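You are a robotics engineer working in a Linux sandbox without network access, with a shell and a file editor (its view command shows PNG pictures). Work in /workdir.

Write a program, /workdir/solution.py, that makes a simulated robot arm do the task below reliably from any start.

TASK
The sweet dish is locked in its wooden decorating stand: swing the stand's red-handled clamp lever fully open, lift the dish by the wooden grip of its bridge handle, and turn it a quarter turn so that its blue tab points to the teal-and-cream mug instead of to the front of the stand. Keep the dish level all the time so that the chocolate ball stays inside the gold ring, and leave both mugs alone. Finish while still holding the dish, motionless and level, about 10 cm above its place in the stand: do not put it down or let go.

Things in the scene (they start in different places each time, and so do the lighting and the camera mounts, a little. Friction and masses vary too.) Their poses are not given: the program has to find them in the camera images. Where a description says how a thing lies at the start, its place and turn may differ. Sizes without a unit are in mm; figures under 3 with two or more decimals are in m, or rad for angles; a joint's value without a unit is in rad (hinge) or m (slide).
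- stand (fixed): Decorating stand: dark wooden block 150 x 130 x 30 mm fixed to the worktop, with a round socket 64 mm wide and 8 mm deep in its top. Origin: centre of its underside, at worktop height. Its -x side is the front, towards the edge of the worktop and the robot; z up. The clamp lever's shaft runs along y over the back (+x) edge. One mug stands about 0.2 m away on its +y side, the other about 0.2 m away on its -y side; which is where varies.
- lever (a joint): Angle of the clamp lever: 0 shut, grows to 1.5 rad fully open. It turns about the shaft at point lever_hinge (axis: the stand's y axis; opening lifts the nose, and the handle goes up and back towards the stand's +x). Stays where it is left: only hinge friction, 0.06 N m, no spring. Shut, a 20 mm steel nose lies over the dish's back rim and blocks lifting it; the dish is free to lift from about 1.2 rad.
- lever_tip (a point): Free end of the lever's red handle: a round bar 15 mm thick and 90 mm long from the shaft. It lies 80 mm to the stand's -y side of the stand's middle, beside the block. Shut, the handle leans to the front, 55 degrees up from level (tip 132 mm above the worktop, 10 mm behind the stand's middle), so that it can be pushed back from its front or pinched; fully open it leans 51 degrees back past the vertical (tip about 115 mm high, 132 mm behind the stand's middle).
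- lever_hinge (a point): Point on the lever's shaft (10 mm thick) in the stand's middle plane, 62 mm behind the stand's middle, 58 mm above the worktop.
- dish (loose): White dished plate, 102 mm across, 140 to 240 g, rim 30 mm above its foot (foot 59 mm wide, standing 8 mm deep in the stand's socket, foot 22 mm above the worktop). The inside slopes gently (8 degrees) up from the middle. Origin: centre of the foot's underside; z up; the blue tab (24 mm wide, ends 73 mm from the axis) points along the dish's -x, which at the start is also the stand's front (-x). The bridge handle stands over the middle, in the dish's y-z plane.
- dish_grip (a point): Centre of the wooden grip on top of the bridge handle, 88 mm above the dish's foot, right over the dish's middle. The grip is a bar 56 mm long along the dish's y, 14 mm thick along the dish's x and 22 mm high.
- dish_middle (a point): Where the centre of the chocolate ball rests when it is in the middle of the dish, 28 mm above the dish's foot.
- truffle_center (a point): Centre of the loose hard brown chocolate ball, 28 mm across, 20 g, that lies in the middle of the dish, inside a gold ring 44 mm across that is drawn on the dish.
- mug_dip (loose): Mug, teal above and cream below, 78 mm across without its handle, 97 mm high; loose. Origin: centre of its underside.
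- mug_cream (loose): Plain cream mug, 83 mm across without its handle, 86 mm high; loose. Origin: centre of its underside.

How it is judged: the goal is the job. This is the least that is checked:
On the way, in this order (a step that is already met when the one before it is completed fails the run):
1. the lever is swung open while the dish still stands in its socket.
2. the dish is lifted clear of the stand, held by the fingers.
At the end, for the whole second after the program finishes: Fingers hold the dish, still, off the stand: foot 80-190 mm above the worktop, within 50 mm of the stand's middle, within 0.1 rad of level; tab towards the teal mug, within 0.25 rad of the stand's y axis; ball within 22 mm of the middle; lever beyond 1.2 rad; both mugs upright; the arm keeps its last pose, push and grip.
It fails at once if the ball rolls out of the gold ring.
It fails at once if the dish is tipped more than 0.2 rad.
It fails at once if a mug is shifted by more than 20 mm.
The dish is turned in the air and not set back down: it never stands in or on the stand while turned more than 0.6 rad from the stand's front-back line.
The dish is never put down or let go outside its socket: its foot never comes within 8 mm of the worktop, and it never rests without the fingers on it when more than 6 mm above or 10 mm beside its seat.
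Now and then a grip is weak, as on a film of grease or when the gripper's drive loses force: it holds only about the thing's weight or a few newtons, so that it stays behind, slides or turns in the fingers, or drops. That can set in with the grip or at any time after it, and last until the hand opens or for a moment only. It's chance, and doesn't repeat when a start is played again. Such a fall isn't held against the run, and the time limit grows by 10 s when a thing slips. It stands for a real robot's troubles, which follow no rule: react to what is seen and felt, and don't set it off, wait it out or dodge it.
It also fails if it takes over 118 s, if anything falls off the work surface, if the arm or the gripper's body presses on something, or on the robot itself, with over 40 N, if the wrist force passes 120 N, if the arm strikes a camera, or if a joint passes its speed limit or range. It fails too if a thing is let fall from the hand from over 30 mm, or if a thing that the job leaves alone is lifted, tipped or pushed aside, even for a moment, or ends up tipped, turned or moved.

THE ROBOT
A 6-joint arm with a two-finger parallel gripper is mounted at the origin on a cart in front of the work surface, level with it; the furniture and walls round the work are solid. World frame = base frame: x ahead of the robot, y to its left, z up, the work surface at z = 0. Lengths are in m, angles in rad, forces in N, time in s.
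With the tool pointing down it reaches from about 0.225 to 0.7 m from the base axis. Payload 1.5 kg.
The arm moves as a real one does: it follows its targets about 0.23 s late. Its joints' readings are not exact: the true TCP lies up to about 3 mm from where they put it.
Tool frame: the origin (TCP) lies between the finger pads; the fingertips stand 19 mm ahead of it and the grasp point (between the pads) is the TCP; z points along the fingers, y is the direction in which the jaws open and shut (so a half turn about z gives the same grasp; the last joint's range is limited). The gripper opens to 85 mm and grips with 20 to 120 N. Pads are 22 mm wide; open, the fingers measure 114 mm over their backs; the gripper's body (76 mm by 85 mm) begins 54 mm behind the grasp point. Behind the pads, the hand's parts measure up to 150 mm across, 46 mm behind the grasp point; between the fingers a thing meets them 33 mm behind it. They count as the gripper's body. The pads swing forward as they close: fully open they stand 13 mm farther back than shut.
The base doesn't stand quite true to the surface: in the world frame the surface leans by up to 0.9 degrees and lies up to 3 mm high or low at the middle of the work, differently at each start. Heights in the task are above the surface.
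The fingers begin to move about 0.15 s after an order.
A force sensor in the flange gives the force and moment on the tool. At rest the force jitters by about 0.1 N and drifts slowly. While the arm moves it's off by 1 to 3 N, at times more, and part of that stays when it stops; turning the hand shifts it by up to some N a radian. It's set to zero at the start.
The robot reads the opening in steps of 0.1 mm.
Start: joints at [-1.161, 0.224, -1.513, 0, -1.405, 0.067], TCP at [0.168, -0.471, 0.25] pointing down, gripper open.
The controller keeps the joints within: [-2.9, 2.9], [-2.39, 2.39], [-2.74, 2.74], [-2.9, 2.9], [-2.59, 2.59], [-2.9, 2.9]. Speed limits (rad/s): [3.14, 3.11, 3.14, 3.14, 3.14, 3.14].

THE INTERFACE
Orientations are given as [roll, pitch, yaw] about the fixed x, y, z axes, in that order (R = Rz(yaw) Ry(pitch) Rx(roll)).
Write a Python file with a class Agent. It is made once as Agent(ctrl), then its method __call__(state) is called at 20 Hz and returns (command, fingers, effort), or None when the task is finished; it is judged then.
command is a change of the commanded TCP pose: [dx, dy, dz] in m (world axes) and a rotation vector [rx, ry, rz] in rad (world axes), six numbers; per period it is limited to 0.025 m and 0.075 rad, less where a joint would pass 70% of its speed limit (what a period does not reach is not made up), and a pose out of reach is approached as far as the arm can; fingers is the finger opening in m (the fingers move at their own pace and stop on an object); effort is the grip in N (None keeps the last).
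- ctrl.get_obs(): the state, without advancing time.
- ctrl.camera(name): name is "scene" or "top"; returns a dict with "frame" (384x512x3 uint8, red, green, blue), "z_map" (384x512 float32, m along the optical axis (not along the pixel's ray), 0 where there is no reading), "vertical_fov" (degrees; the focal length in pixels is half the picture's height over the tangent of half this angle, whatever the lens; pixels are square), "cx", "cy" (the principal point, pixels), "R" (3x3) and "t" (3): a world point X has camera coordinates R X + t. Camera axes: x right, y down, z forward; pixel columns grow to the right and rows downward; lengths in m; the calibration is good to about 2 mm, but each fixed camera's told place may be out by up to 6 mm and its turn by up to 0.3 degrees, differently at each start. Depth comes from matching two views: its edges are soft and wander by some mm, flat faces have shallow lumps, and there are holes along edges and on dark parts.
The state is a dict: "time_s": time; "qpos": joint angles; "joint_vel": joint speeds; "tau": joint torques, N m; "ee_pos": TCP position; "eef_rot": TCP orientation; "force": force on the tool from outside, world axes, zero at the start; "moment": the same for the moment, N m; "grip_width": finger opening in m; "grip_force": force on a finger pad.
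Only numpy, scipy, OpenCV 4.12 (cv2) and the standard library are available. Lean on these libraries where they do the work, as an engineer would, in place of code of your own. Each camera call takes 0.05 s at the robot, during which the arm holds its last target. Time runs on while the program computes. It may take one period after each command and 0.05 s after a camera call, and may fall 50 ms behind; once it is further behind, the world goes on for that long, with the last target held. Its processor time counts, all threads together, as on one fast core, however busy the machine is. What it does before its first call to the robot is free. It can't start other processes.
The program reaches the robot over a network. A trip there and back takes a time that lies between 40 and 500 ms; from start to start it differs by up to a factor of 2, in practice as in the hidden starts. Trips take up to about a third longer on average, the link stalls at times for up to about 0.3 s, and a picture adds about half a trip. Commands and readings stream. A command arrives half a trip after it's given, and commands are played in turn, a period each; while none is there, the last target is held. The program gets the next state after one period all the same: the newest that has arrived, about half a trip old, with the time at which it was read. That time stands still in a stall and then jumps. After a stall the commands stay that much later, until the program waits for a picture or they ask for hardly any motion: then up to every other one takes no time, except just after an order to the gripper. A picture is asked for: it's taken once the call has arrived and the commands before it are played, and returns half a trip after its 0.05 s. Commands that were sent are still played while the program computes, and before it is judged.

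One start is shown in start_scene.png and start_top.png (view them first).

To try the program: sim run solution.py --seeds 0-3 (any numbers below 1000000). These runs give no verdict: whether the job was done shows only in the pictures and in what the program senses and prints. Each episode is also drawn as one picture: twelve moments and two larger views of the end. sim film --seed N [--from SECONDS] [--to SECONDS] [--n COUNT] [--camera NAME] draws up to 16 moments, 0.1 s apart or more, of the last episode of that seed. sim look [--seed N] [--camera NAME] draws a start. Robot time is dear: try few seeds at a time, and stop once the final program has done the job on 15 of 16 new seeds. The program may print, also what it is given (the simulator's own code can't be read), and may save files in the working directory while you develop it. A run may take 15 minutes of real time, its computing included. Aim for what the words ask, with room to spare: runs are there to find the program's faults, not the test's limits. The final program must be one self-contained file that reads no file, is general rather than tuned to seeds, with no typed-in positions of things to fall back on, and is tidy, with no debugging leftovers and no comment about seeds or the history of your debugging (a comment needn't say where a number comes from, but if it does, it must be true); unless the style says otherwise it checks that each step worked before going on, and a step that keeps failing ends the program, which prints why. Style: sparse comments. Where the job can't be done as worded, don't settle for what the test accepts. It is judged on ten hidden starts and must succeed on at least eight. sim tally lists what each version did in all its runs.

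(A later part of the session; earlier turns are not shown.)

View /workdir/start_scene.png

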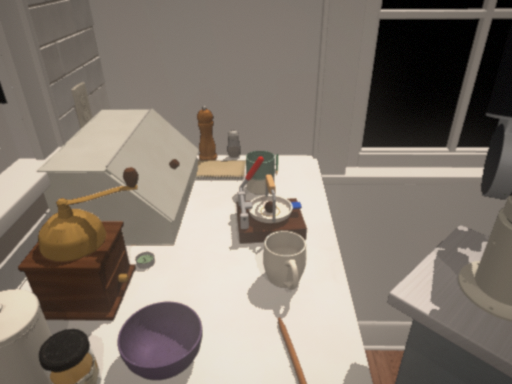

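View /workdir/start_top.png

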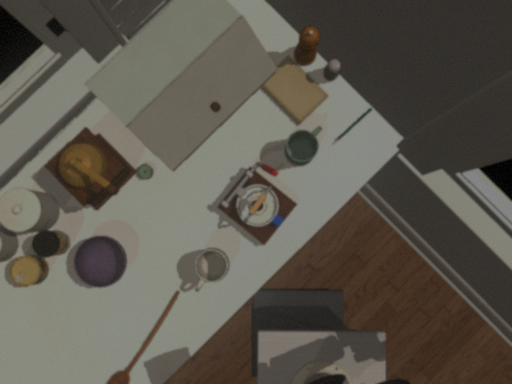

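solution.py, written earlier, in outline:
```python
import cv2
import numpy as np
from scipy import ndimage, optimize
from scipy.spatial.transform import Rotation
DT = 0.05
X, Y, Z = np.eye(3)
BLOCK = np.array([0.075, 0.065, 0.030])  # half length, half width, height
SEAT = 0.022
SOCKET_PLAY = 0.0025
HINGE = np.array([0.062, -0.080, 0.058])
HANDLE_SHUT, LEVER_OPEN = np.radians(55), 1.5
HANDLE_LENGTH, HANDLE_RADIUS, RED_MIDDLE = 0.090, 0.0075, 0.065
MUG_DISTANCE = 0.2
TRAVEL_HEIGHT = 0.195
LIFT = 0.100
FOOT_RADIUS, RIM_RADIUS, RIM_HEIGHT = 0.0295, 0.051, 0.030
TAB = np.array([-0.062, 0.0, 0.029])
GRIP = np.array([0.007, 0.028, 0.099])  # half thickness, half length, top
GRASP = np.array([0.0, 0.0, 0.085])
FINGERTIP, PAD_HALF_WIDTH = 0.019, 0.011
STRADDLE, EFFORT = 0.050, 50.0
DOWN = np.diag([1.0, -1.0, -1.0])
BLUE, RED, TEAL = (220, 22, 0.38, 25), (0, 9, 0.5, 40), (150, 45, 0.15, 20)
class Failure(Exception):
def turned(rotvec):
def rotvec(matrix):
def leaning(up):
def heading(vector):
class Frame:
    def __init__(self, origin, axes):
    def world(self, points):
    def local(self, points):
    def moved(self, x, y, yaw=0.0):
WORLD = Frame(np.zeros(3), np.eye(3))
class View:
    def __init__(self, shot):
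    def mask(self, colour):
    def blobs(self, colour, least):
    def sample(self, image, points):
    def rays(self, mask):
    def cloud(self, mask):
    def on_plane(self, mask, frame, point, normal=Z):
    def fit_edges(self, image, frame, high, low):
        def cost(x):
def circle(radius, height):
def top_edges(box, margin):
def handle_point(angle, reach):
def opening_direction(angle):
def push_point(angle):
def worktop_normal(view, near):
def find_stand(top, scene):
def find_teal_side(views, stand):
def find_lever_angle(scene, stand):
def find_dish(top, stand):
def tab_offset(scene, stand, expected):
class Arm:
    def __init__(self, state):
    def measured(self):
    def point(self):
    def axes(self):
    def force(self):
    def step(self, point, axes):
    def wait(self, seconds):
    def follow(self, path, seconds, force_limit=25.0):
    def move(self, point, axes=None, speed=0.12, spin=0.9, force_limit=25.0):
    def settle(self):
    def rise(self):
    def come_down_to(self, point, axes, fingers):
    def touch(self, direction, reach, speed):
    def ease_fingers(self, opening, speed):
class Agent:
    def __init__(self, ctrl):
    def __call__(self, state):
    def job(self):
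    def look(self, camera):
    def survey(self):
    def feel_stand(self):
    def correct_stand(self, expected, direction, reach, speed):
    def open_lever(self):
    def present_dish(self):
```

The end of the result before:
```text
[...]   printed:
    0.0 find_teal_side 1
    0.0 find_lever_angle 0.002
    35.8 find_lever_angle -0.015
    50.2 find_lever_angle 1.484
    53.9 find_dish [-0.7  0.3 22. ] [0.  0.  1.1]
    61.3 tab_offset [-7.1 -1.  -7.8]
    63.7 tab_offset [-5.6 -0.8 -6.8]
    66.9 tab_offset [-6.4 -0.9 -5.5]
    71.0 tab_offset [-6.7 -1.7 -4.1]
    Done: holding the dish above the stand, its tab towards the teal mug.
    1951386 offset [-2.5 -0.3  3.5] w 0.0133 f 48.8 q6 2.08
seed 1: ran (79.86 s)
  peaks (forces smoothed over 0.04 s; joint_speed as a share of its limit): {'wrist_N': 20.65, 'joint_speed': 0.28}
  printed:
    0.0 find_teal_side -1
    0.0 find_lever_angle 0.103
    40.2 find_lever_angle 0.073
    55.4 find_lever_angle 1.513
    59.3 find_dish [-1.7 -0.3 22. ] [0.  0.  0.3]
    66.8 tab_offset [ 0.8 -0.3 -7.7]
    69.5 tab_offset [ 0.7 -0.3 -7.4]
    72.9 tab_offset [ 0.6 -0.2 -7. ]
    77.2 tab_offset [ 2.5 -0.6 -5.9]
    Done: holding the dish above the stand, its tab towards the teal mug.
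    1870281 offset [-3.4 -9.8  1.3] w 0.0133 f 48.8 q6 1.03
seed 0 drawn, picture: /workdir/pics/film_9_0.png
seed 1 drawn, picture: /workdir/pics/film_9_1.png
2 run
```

View /workdir/pics/film_9_1.png

```bash
cd /workdir; cat > v6.py <<'E'
from solution import *
import pickle,sys
np.set_printoptions(precision=1,suppress=True,linewidth=200)
rows=[]
for n in sys.argv[1:]:
    log,sh,o,a,so,side=pickle.load(open(f'data/r_{n}.pkl','rb'));S=Frame(o,a)
    row=[]
    for c,s,st in [x for x in sh if x[0]=='scene'][-4:]:
        v=View(s);p=v.R@S.world([0,0,.125])+v.t;u,w=(p[:2]/p[2]*v.focal+v.centre).astype(int)
        row.append(s['frame'][w-65:w+65,u-70:u+50,::-1])
    rows.append(np.hstack(row))
cv2.imwrite('pics/z.png',cv2.resize(np.vstack(rows),None,fx=4,fy=4,interpolation=cv2.INTER_CUBIC))
for st,p,f in log[::10]:
    print('%.1f'%st['time_s'],S.local(p)*1e3,S.local(st['ee_pos'])*1e3,st['force']@a,'%.1f %.1f %.1f'%(f*1e3,st['grip_width']*1e3,st['grip_force']))
E
python3 v6.py 1951386 1870281
```

View /workdir/pics/z.png

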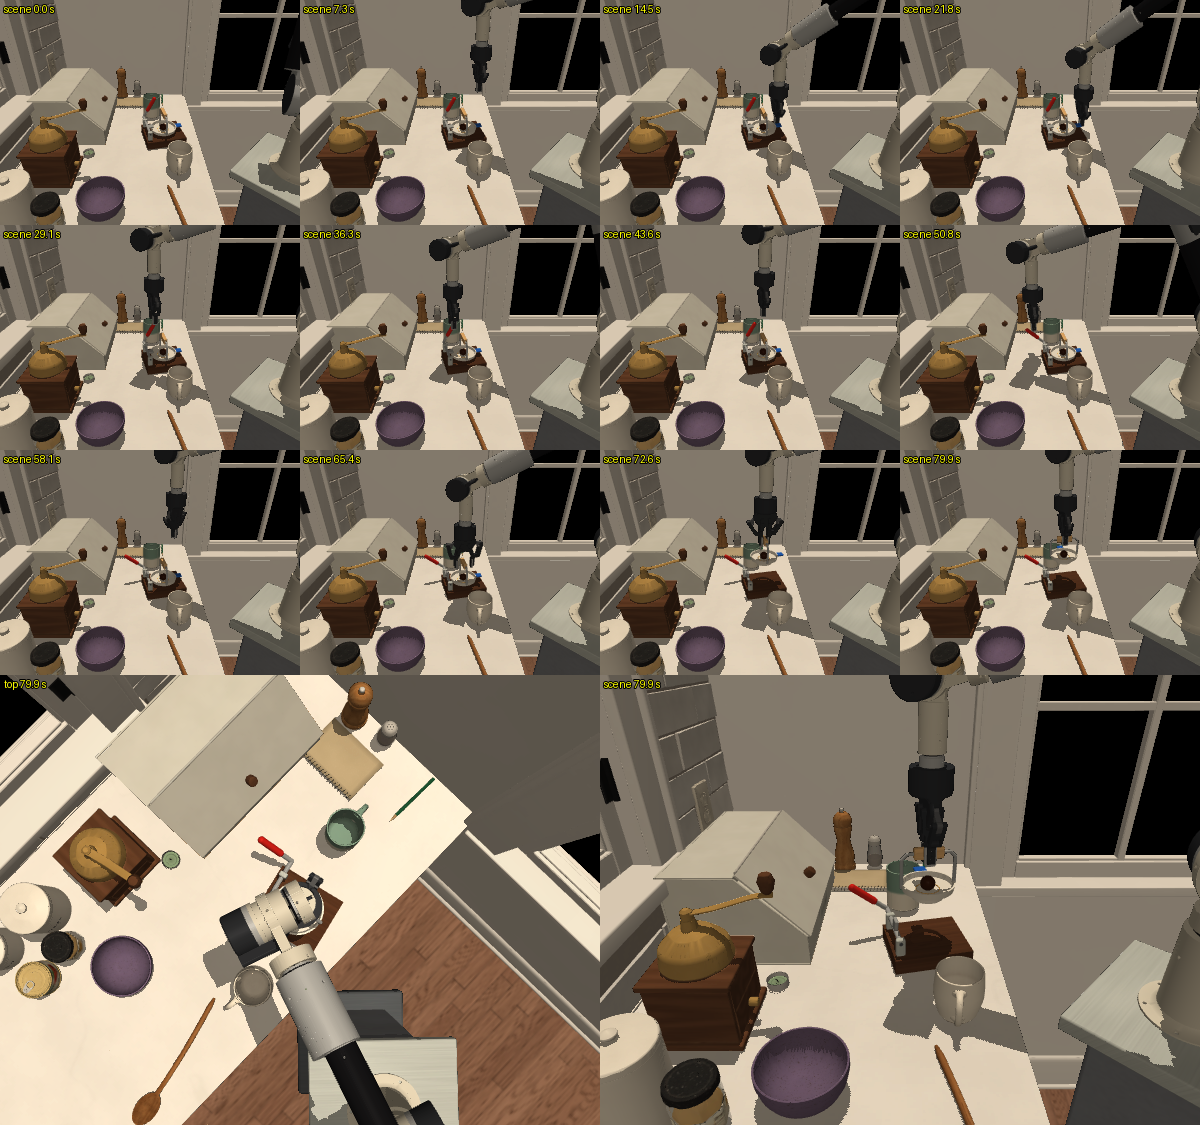

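```text
0.0 [-688.2 -135.6  248. ] [-688.2 -135.6  248. ] [0. 0. 0.] 85.4 85.4 0.0
2.6 [-652.9 -130.2  244.9] [-688.2 -135.6  248. ] [ 0.1  0.2 -0. ] 0.0 85.4 0.0
3.0 [-562.2 -116.6  237. ] [-683.9 -134.3  248.9] [-0.5  0.2 -0.2] 0.0 54.0 0.0
3.5 [-438.6  -98.   226.1] [-620.9 -125.8  242.8] [ 2.1  0.1 -0.9] 0.0 0.0 0.0
4.1 [-304.9  -77.8  214.4] [-509.6 -109.3  233.3] [ 3.6 -0.5 -0.8] 0.0 0.0 0.0
4.6 [-183.6  -59.6  203.8] [-389.   -91.5  222.9] [6.2 0.2 1.1] 0.0 0.0 0.0
5.1 [-97.4 -46.6 196.2] [-253.7  -68.   210. ] [ 7.9  5.  -0.1] 0.0 0.0 0.0
5.5 [-68.6 -42.2 193.7] [-154.9  -53.3  201.9] [8.6 4.7 0.4] 0.0 0.0 0.0
6.1 [-68.6 -42.2 193.7] [-80.8 -43.9 195.3] [ 8.4  6.8 -0.1] 0.0 0.0 0.0
6.4 [-68.6 -42.2 193.7] [-69.5 -42.5 194.3] [ 7.7  7.4 -0.1] 0.0 0.0 0.0
7.1 [-68.6 -42.2 176.7] [-68.7 -42.4 194.3] [7.9 6.7 0.3] 0.0 0.0 0.0
7.6 [-68.6 -42.2 132.3] [-66.5 -44.2 192.4] [7.7 6.9 0.5] 0.0 0.0 0.0
8.1 [-68.6 -42.2  84.2] [-68.5 -42.7 158.4] [8.3 8.3 0.9] 0.0 0.0 0.0
8.5 [-68.6 -42.2  56.7] [-68.5 -42.5 116.9] [ 7.8  7.3 -0.4] 0.0 0.0 0.0
9.1 [-68.6 -42.2  55.7] [-68.8 -42.5  73.8] [ 7.3  6.5 -0.4] 0.0 0.0 0.0
9.6 [-68.6 -42.2  55.7] [-68.7 -42.3  56.9] [8.  6.6 0.5] 0.0 0.0 0.0
10.1 [-68.6 -42.2  54.9] [-68.6 -42.4  56.3] [7.7 7.2 0.7] 0.0 0.0 0.0
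10.6 [-68.6 -42.2  53.9] [-68.6 -42.4  55.9] [8.  6.7 0.3] 0.0 0.0 0.0
11.1 [-68.6 -42.2  52.9] [-68.7 -42.4  55. ] [8.2 6.5 0.2] 0.0 0.0 0.0
11.6 [-68.6 -42.2  51.9] [-68.7 -42.4  54.1] [7.9 6.2 0.2] 0.0 0.0 0.0
12.1 [-68.6 -42.2  50.9] [-68.7 -42.4  53.1] [ 7.2  6.1 -0. ] 0.0 0.0 0.0
12.6 [-68.6 -42.2  49.9] [-68.7 -42.4  51.9] [7.9 6.8 0.8] 0.0 0.0 0.0
13.1 [-68.6 -42.2  48.9] [-68.7 -42.4  50.9] [7.6 7.  0.8] 0.0 0.0 0.0
13.6 [-68.6 -42.2  47.9] [-68.7 -42.4  50. ] [7.8 6.8 1. ] 0.0 0.0 0.0
14.1 [-68.6 -42.2  46.9] [-68.7 -42.4  49. ] [7.8 7.2 2.5] 0.0 -0.0 1.2
14.6 [-68.6 -42.2  58.8] [-68.7 -42.4  49. ] [ 5.5  7.8 11.5] 0.0 0.0 5.7
15.1 [-68.6 -42.2  58.8] [-68.8 -42.3  49.3] [8.2 6.5 0.2] 0.0 0.0 0.0
15.5 [-68.6 -42.2  58.8] [-69.2 -41.8  58.3] [ 7.6  6.8 -0.4] 0.0 0.0 0.0
16.1 [-97.8 -38.6  58.1] [-68.6 -42.3  59.3] [ 6.8  7.6 -0.7] 0.0 0.0 0.0
16.5 [-100.6  -38.2   48. ] [-68.7 -43.   61.5] [ 7.9  7.4 -0.6] 0.0 0.0 0.0
17.0 [-100.6  -38.2   38. ] [-99.7 -38.8  57.9] [7.3 7.  0.2] 0.0 0.0 0.0
17.6 [-100.6  -38.2   38. ] [-100.6  -38.6   44.9] [ 8.   7.2 -0.3] 0.0 0.0 0.0
18.1 [-100.   -38.2   38. ] [-100.7  -38.6   38.7] [8.3 7.5 0.7] 0.0 0.0 0.0
18.6 [-98.  -38.2  38. ] [-100.8  -38.5   38.6] [7.9 7.3 0.6] 0.0 0.0 0.0
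19.1 [-96.  -38.2  38. ] [-101.1  -38.    37.4] [7.  6.2 0.3] 0.0 0.0 0.0
19.6 [-94.  -38.2  38. ] [-97.4 -38.6  38.3] [ 7.4  6.4 -0.3] 0.0 0.0 0.0
20.0 [-92.  -38.2  38. ] [-95.3 -38.8  38.5] [ 6.9  6.9 -0.5] 0.0 0.0 0.0
20.6 [-90.  -38.2  38. ] [-93.5 -38.4  38.6] [ 6.9  6.4 -0.2] 0.0 0.0 0.0
21.1 [-88.  -38.2  38. ] [-91.5 -38.4  38.6] [6.7 6.2 0. ] 0.0 0.0 0.0
21.5 [-86.  -38.2  38. ] [-89.7 -38.4  38.6] [7.5 6.7 0.2] 0.0 0.0 0.0
22.1 [-84.  -38.2  38. ] [-87.5 -38.4  38.6] [7.5 6.8 0. ] 0.0 0.0 0.0
22.4 [-82.  -38.2  38. ] [-86.1 -38.4  38.5] [6.6 6.7 0.2] 0.0 0.0 0.4
23.1 [-93.6 -38.2  38. ] [-85.8 -38.3  38.5] [-3.3  5.6  8. ] 0.0 -0.0 5.7
23.6 [-93.6 -38.2  38. ] [-85.8 -38.3  38.5] [-7.5  5.4 11.5] 0.0 -0.0 7.8
24.0 [-93.6 -38.2  38. ] [-92.5 -38.   38.5] [ 8.1  7.  -0.4] 0.0 0.0 0.0
24.5 [-93.6 -38.2  62.5] [-93.7 -38.4  38.6] [ 7.8  7.3 -0.1] 0.0 0.0 0.0
25.0 [-93.6 -38.2 131.1] [-93.3 -38.8  39.6] [ 8.   6.6 -0.7] 0.0 0.0 0.0
25.6 [-93.6 -38.2 188.3] [-93.8 -38.1  92.8] [ 8.2  6.5 -0.3] 0.0 0.0 0.0
26.0 [-63.3 -46.5 195. ] [-93.5 -38.1 151.4] [ 7.6  6.3 -0.2] 50.0 0.0 0.0
26.6 [ 19.1 -69.1 195. ] [-93.1 -38.2 193. ] [ 7.   7.1 -0.6] 50.0 0.0 0.0
27.0 [ 23.1 -70.2 195. ] [-44.1 -54.2 198. ] [8.4 7.9 1.6] 50.0 50.0 0.0
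27.5 [ 23.1 -70.2 195. ] [ 19.1 -70.9 196.4] [7.2 7.  0.1] 50.0 50.0 0.0
28.1 [ 23.1 -70.2 186.3] [ 22.8 -70.4 195.7] [7.9 6.8 0.3] 50.0 50.0 0.0
28.6 [ 23.1 -70.2 146. ] [ 22.9 -70.4 195.4] [7.8 6.3 0. ] 50.0 50.0 0.0
29.1 [ 23.1 -70.2 133.9] [ 23.1 -70.6 168.1] [7.7 6.3 0.1] 50.0 50.0 0.0
29.4 [ 23.1 -70.2 133.9] [ 22.8 -70.5 141.3] [ 7.8  7.1 -0.3] 50.0 50.0 0.0
30.1 [ 23.1 -71.  133.9] [ 22.9 -70.6 134.6] [7.1 6.9 0.3] 50.0 50.0 0.0
30.6 [ 23.1 -73.  133.9] [ 22.9 -70.5 134.5] [ 7.6  6.7 -0. ] 50.0 50.0 0.0
31.1 [ 23.1 -75.  133.9] [ 22.6 -70.3 132.9] [ 7.9  6.5 -0.2] 50.0 50.0 0.0
31.5 [ 23.1 -77.  133.9] [ 23.3 -73.7 134.2] [6.8 6.9 0.3] 50.0 50.0 0.0
32.0 [ 23.1 -79.  133.9] [ 23.  -76.  134.5] [ 7.6  7.8 -0.1] 50.0 50.0 0.0
32.6 [ 23.1 -81.  133.9] [ 23.  -78.  134.5] [7.3 7.6 0.2] 50.0 50.0 0.0
33.1 [ 23.1 -83.  133.9] [ 23.  -79.8 134.5] [7.1 7.8 0.1] 50.0 50.0 0.0
33.5 [ 23.1 -85.  133.9] [ 23.  -81.4 134.4] [7.2 7.7 0.1] 50.0 50.0 0.0
34.1 [ 23.1 -87.  133.9] [ 23.  -83.6 134.4] [ 7.1  6.7 -0.2] 50.0 50.0 0.0
34.6 [ 23.1 -89.  133.9] [ 23.  -85.5 134.4] [7.3 7.1 0.5] 50.0 50.0 0.0
35.1 [ 23.1 -91.  133.9] [ 23.  -87.5 134.4] [7.6 6.9 0.1] 50.0 50.0 0.0
35.5 [ 23.1 -93.  133.9] [ 23.  -89.5 134.4] [7.2 7.5 0.2] 50.0 50.0 0.0
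36.1 [ 23.1 -95.  133.9] [ 22.9 -91.8 134.5] [7.6 7.3 0.7] 50.0 50.0 0.0
36.5 [ 23.1 -97.  133.9] [ 22.9 -93.6 134.5] [ 7.3  7.1 -0.4] 50.0 50.0 0.0
37.0 [ 23.1 -99.  133.9] [ 22.9 -95.5 134.5] [6.9 6.8 0.3] 50.0 50.0 0.0
37.6 [  23.1 -101.   133.9] [ 22.9 -97.4 134.4] [8.2 9.5 0.4] 50.0 50.0 1.3
38.1 [ 23.1 -89.2 133.9] [ 22.5 -97.8 134. ] [ 8.2 17.6  1.3] 50.0 50.0 5.2
38.6 [ 23.1 -89.2 133.9] [ 22.4 -97.9 133.8] [ 6.9 19.8  2.5] 50.0 50.0 6.7
38.9 [ 23.1 -89.2 133.9] [ 21.9 -91.9 134. ] [ 7.6  6.8 -0.1] 50.0 50.0 0.0
39.6 [ 23.1 -89.2 148.1] [ 23.  -89.4 134.5] [7.8 6.9 0.3] 50.0 50.0 0.0
40.0 [ 23.1 -89.2 194.3] [ 23.  -89.4 134.6] [ 7.8  6.9 -0.4] 50.0 50.0 0.0
41.4 [-15.9 -80.3 195. ] [ 23.1 -89.2 195.4] [7.8 6.9 0.2] 0.0 50.0 0.0
41.8 [-17. -80. 195.] [ 21.5 -88.8 198.4] [8.1 6.5 1.3] 0.0 33.0 0.0
42.4 [-17. -80. 195.] [-16.2 -80.5 196. ] [8.  6.7 0.3] 0.0 0.0 0.0
42.9 [-17.  -80.  176.2] [-17.2 -80.2 195.6] [ 7.6  7.2 -0.6] 0.0 0.0 0.0
43.4 [-17.  -80.  135.8] [-17.  -80.4 193.5] [7.5 6.7 0.6] 0.0 0.0 0.0
43.9 [-17.  -80.  127.6] [-17.4 -80.5 160.6] [6.8 6.6 0.9] 0.0 0.0 0.0
44.4 [-17.  -80.  127.6] [-17.7 -80.6 129.6] [7.6 7.8 0.3] 0.0 0.0 0.0
44.9 [-14.4 -80.  129.9] [-17.5 -80.6 128.3] [ 7.4  6.5 -0.3] 0.0 0.0 0.0
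45.4 [  1.2 -80.  140.5] [-17.5 -80.4 128.1] [7.8 6.4 0. ] 0.0 0.0 0.0
45.9 [ 28.7 -80.  149.8] [ -7.1 -80.1 135.6] [ 6.9  7.2 -0.1] 0.0 0.0 0.0
46.4 [ 58.4 -80.  151. ] [ 14.5 -80.3 146.6] [6.2 8.  0.9] 0.0 0.0 0.7
46.9 [ 82.1 -80.  144.6] [ 39.9 -80.3 151.3] [6.7 7.1 0.7] 0.0 0.0 0.4
47.3 [ 96.3 -80.  136. ] [ 64.1 -80.2 150.5] [6.3 7.8 1.3] 0.0 0.0 0.4
47.8 [ 99.4 -80.  133.5] [ 86.2 -80.3 142.9] [7.3 7.1 1.7] 0.0 0.0 0.4
48.4 [ 99.4 -80.  133.5] [ 97.  -79.5 134.9] [7.6 6.4 1.3] 0.0 -0.0 0.4
48.9 [ 99.8 -80.  132.9] [ 99. -80. 134.] [6.8 7.1 0.5] 0.0 0.0 0.3
49.4 [100.8 -80.  131.7] [ 99.2 -80.1 134. ] [6.6 6.9 0.5] 0.0 0.0 0.3
49.9 [101.7 -80.  130.6] [100.3 -80.2 133.1] [6.7 5.8 1.9] 0.0 -0.0 0.3
50.3 [102.7 -80.  129.4] [100.9 -80.1 132.2] [7.2 6.7 2.1] 0.0 -0.0 0.4
50.8 [103.6 -80.  128.3] [101.7 -80.1 131. ] [6.8 6.5 2.4] 0.0 0.0 0.4
51.4 [104.6 -80.  127.1] [102.9 -80.1 129.5] [7.6 7.1 1.6] 0.0 0.0 0.4
51.9 [105.5 -80.  125.9] [103.8 -80.1 128.4] [8.  6.9 1.7] 0.0 0.0 0.4
52.4 [106.5 -80.  124.8] [104.8 -80.1 127.2] [7.6 6.7 1.4] 0.0 0.0 0.4
52.8 [107.4 -80.  123.6] [105.6 -80.1 126.3] [6.9 7.1 2.6] 0.0 0.0 1.1
53.4 [ 99.9 -80.  132.8] [106.  -80.3 125.8] [-0.1 10.3 11.3] 0.0 0.0 6.4
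53.9 [ 99.9 -80.  132.8] [106.3 -80.4 125.5] [-4.8 12.4 16.1] 0.0 0.0 9.8
54.4 [ 99.9 -80.  132.8] [101.8 -79.6 132.9] [7.1 6.6 0.4] 0.0 0.0 0.0
54.9 [ 99.9 -80.  158.1] [100.  -80.2 133.3] [ 7.7  6.6 -0.5] 0.0 0.0 0.0
55.4 [ 99.5 -80.  195. ] [ 98.6 -79.3 134.6] [ 8.   7.  -0.6] 0.0 0.0 0.0
56.7 [ 50.7 -79.3 195. ] [ 99.6 -80.4 195.5] [ 8.   6.9 -0.2] 0.0 0.0 0.0
57.1 [-44.1 -77.9 195. ] [ 89.6 -80.  197.2] [ 8.8  6.3 -0.6] 0.0 0.0 0.0
57.7 [-136.4  -76.6  195. ] [ 10.9 -78.9 197.2] [9.5 3.4 1. ] 0.0 0.0 0.0
58.2 [-177.9  -76.   195. ] [-83.2 -77.6 197.3] [ 7.1  2.7 -2. ] 0.0 0.0 0.0
58.7 [-177.9  -76.   195. ] [-160.7  -76.3  197.5] [ 4.2 -1.3  1. ] 0.0 0.0 0.0
59.1 [-177.9  -76.   195. ] [-177.4  -76.1  195.9] [ 4.1  0.  -0.1] 0.0 0.0 0.0
60.6 [-115.9  -49.3  195. ] [-178.1  -76.2  195.6] [ 3.9 -0.2 -0.3] 50.0 0.0 0.0
61.1 [-20.1  -8.2 195. ] [-164.5  -68.3  195.3] [3.1 1.2 0.6] 50.0 49.0 0.0
61.5 [ -1.7  -0.3 195. ] [-84.7 -36.6 195.8] [ 3.1 -0.  -0. ] 50.0 50.0 0.0
62.0 [ -1.7  -0.3 195. ] [-13.1  -6.7 195.8] [ 4.  -0.3  0.3] 50.0 50.0 0.0
62.5 [ -1.7  -0.3 190.1] [ -2.2  -0.8 195.6] [ 3.8 -0.4 -0.3] 50.0 50.0 0.0
63.1 [ -1.7  -0.3 151. ] [ -1.9  -0.5 195.6] [ 3.9 -1.  -0.4] 50.0 50.0 0.0
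63.6 [ -1.7  -0.3 111.9] [ -1.5  -0.8 177.6] [4.4 1.  0.8] 50.0 50.0 0.0
64.0 [ -1.7  -0.3 107. ] [ -1.9  -0.6 140.2] [ 5.1 -0.4 -0.2] 50.0 50.0 0.0
64.6 [ -1.7  -0.3 107. ] [ -1.9  -0.4 108.5] [3.7 0.1 0.8] 50.0 50.0 0.0
65.0 [ -1.7  -0.3 107. ] [ -1.8  -0.5 107.6] [4.3 0.1 0.8] 31.8 50.0 0.0
65.5 [ -1.7  -0.3 107. ] [ -1.9  -0.5 107.6] [4.6 0.2 0.3] 19.8 46.9 0.0
66.1 [ -1.7  -0.3 107. ] [ -1.9  -0.4 107.6] [ 4.1 -0.   0.3] 12.8 23.3 0.0
66.6 [ -1.7  -0.3 107. ] [ -1.9  -0.4 107.6] [4.4 0.1 0.6] 0.0 16.3 0.2
67.8 [ -1.7  -0.3 110.9] [ -1.8  -0.5 107.7] [4.8 1.  6.7] 0.0 13.3 49.1
68.4 [ -1.7  -0.3 121.5] [ -1.8  -0.5 107.6] [4.5 1.1 6.5] 0.0 13.3 49.1
68.9 [ -1.7  -0.3 122. ] [ -3.4   0.5 108.5] [ 6.8 -1.  -3.4] 0.0 13.3 48.6
69.4 [ -1.7  -0.3 122. ] [ -2.2  -0.1 121.7] [ 2.8 -0.2 -1.5] 0.0 13.3 48.8
70.8 [ -1.4  -0.3 136.7] [ -1.8  -0.3 122.5] [ 3.5 -0.  -2. ] 0.0 13.3 48.8
71.3 [ -0.7  -0.1 172. ] [ -1.7  -0.3 126.2] [ 3.9 -0.4 -2.4] 0.0 13.3 48.8
71.8 [ -0.1  -0.  202. ] [ -1.3  -0.6 150.7] [ 3.6 -0.4 -1.8] 0.0 13.3 48.8
72.3 [ -0.   0. 207.] [ -0.7  -0.6 184.1] [ 3.9 -0.5 -1.7] 0.0 13.3 48.8
72.8 [ -0.   0. 207.] [ -0.3  -0.5 206.1] [ 4.  -0.  -1.4] 0.0 13.3 48.8
74.0 [ -0.   0. 207.] [ -0.1  -0.1 207.6] [ 3.7 -0.  -1.7] 0.0 13.3 48.8
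74.5 [ -0.   0. 207.] [ -0.1  -0.1 207.6] [ 3.5  0.  -2.6] 0.0 13.3 48.8
75.1 [ -0.   0. 207.] [ -0.1  -0.1 207.6] [ 5.4  0.7 -2. ] 0.0 13.3 48.8
75.6 [ -0.   0. 207.] [ -0.1  -0.1 207.7] [ 7.3  1.7 -1.6] 0.0 13.3 48.8
76.0 [ -0.   0. 207.] [ -0.1  -0.1 207.8] [ 7.1  5.2 -2.5] 0.0 13.3 48.8
76.4 [ -0.   0. 207.] [ -0.1  -0.1 207.8] [ 8.2  5.3 -2.2] 0.0 13.3 48.8
77.0 [ -0.   0. 207.] [ -0.1  -0.1 207.8] [ 7.4  6.7 -1.9] 0.0 13.3 48.8
```

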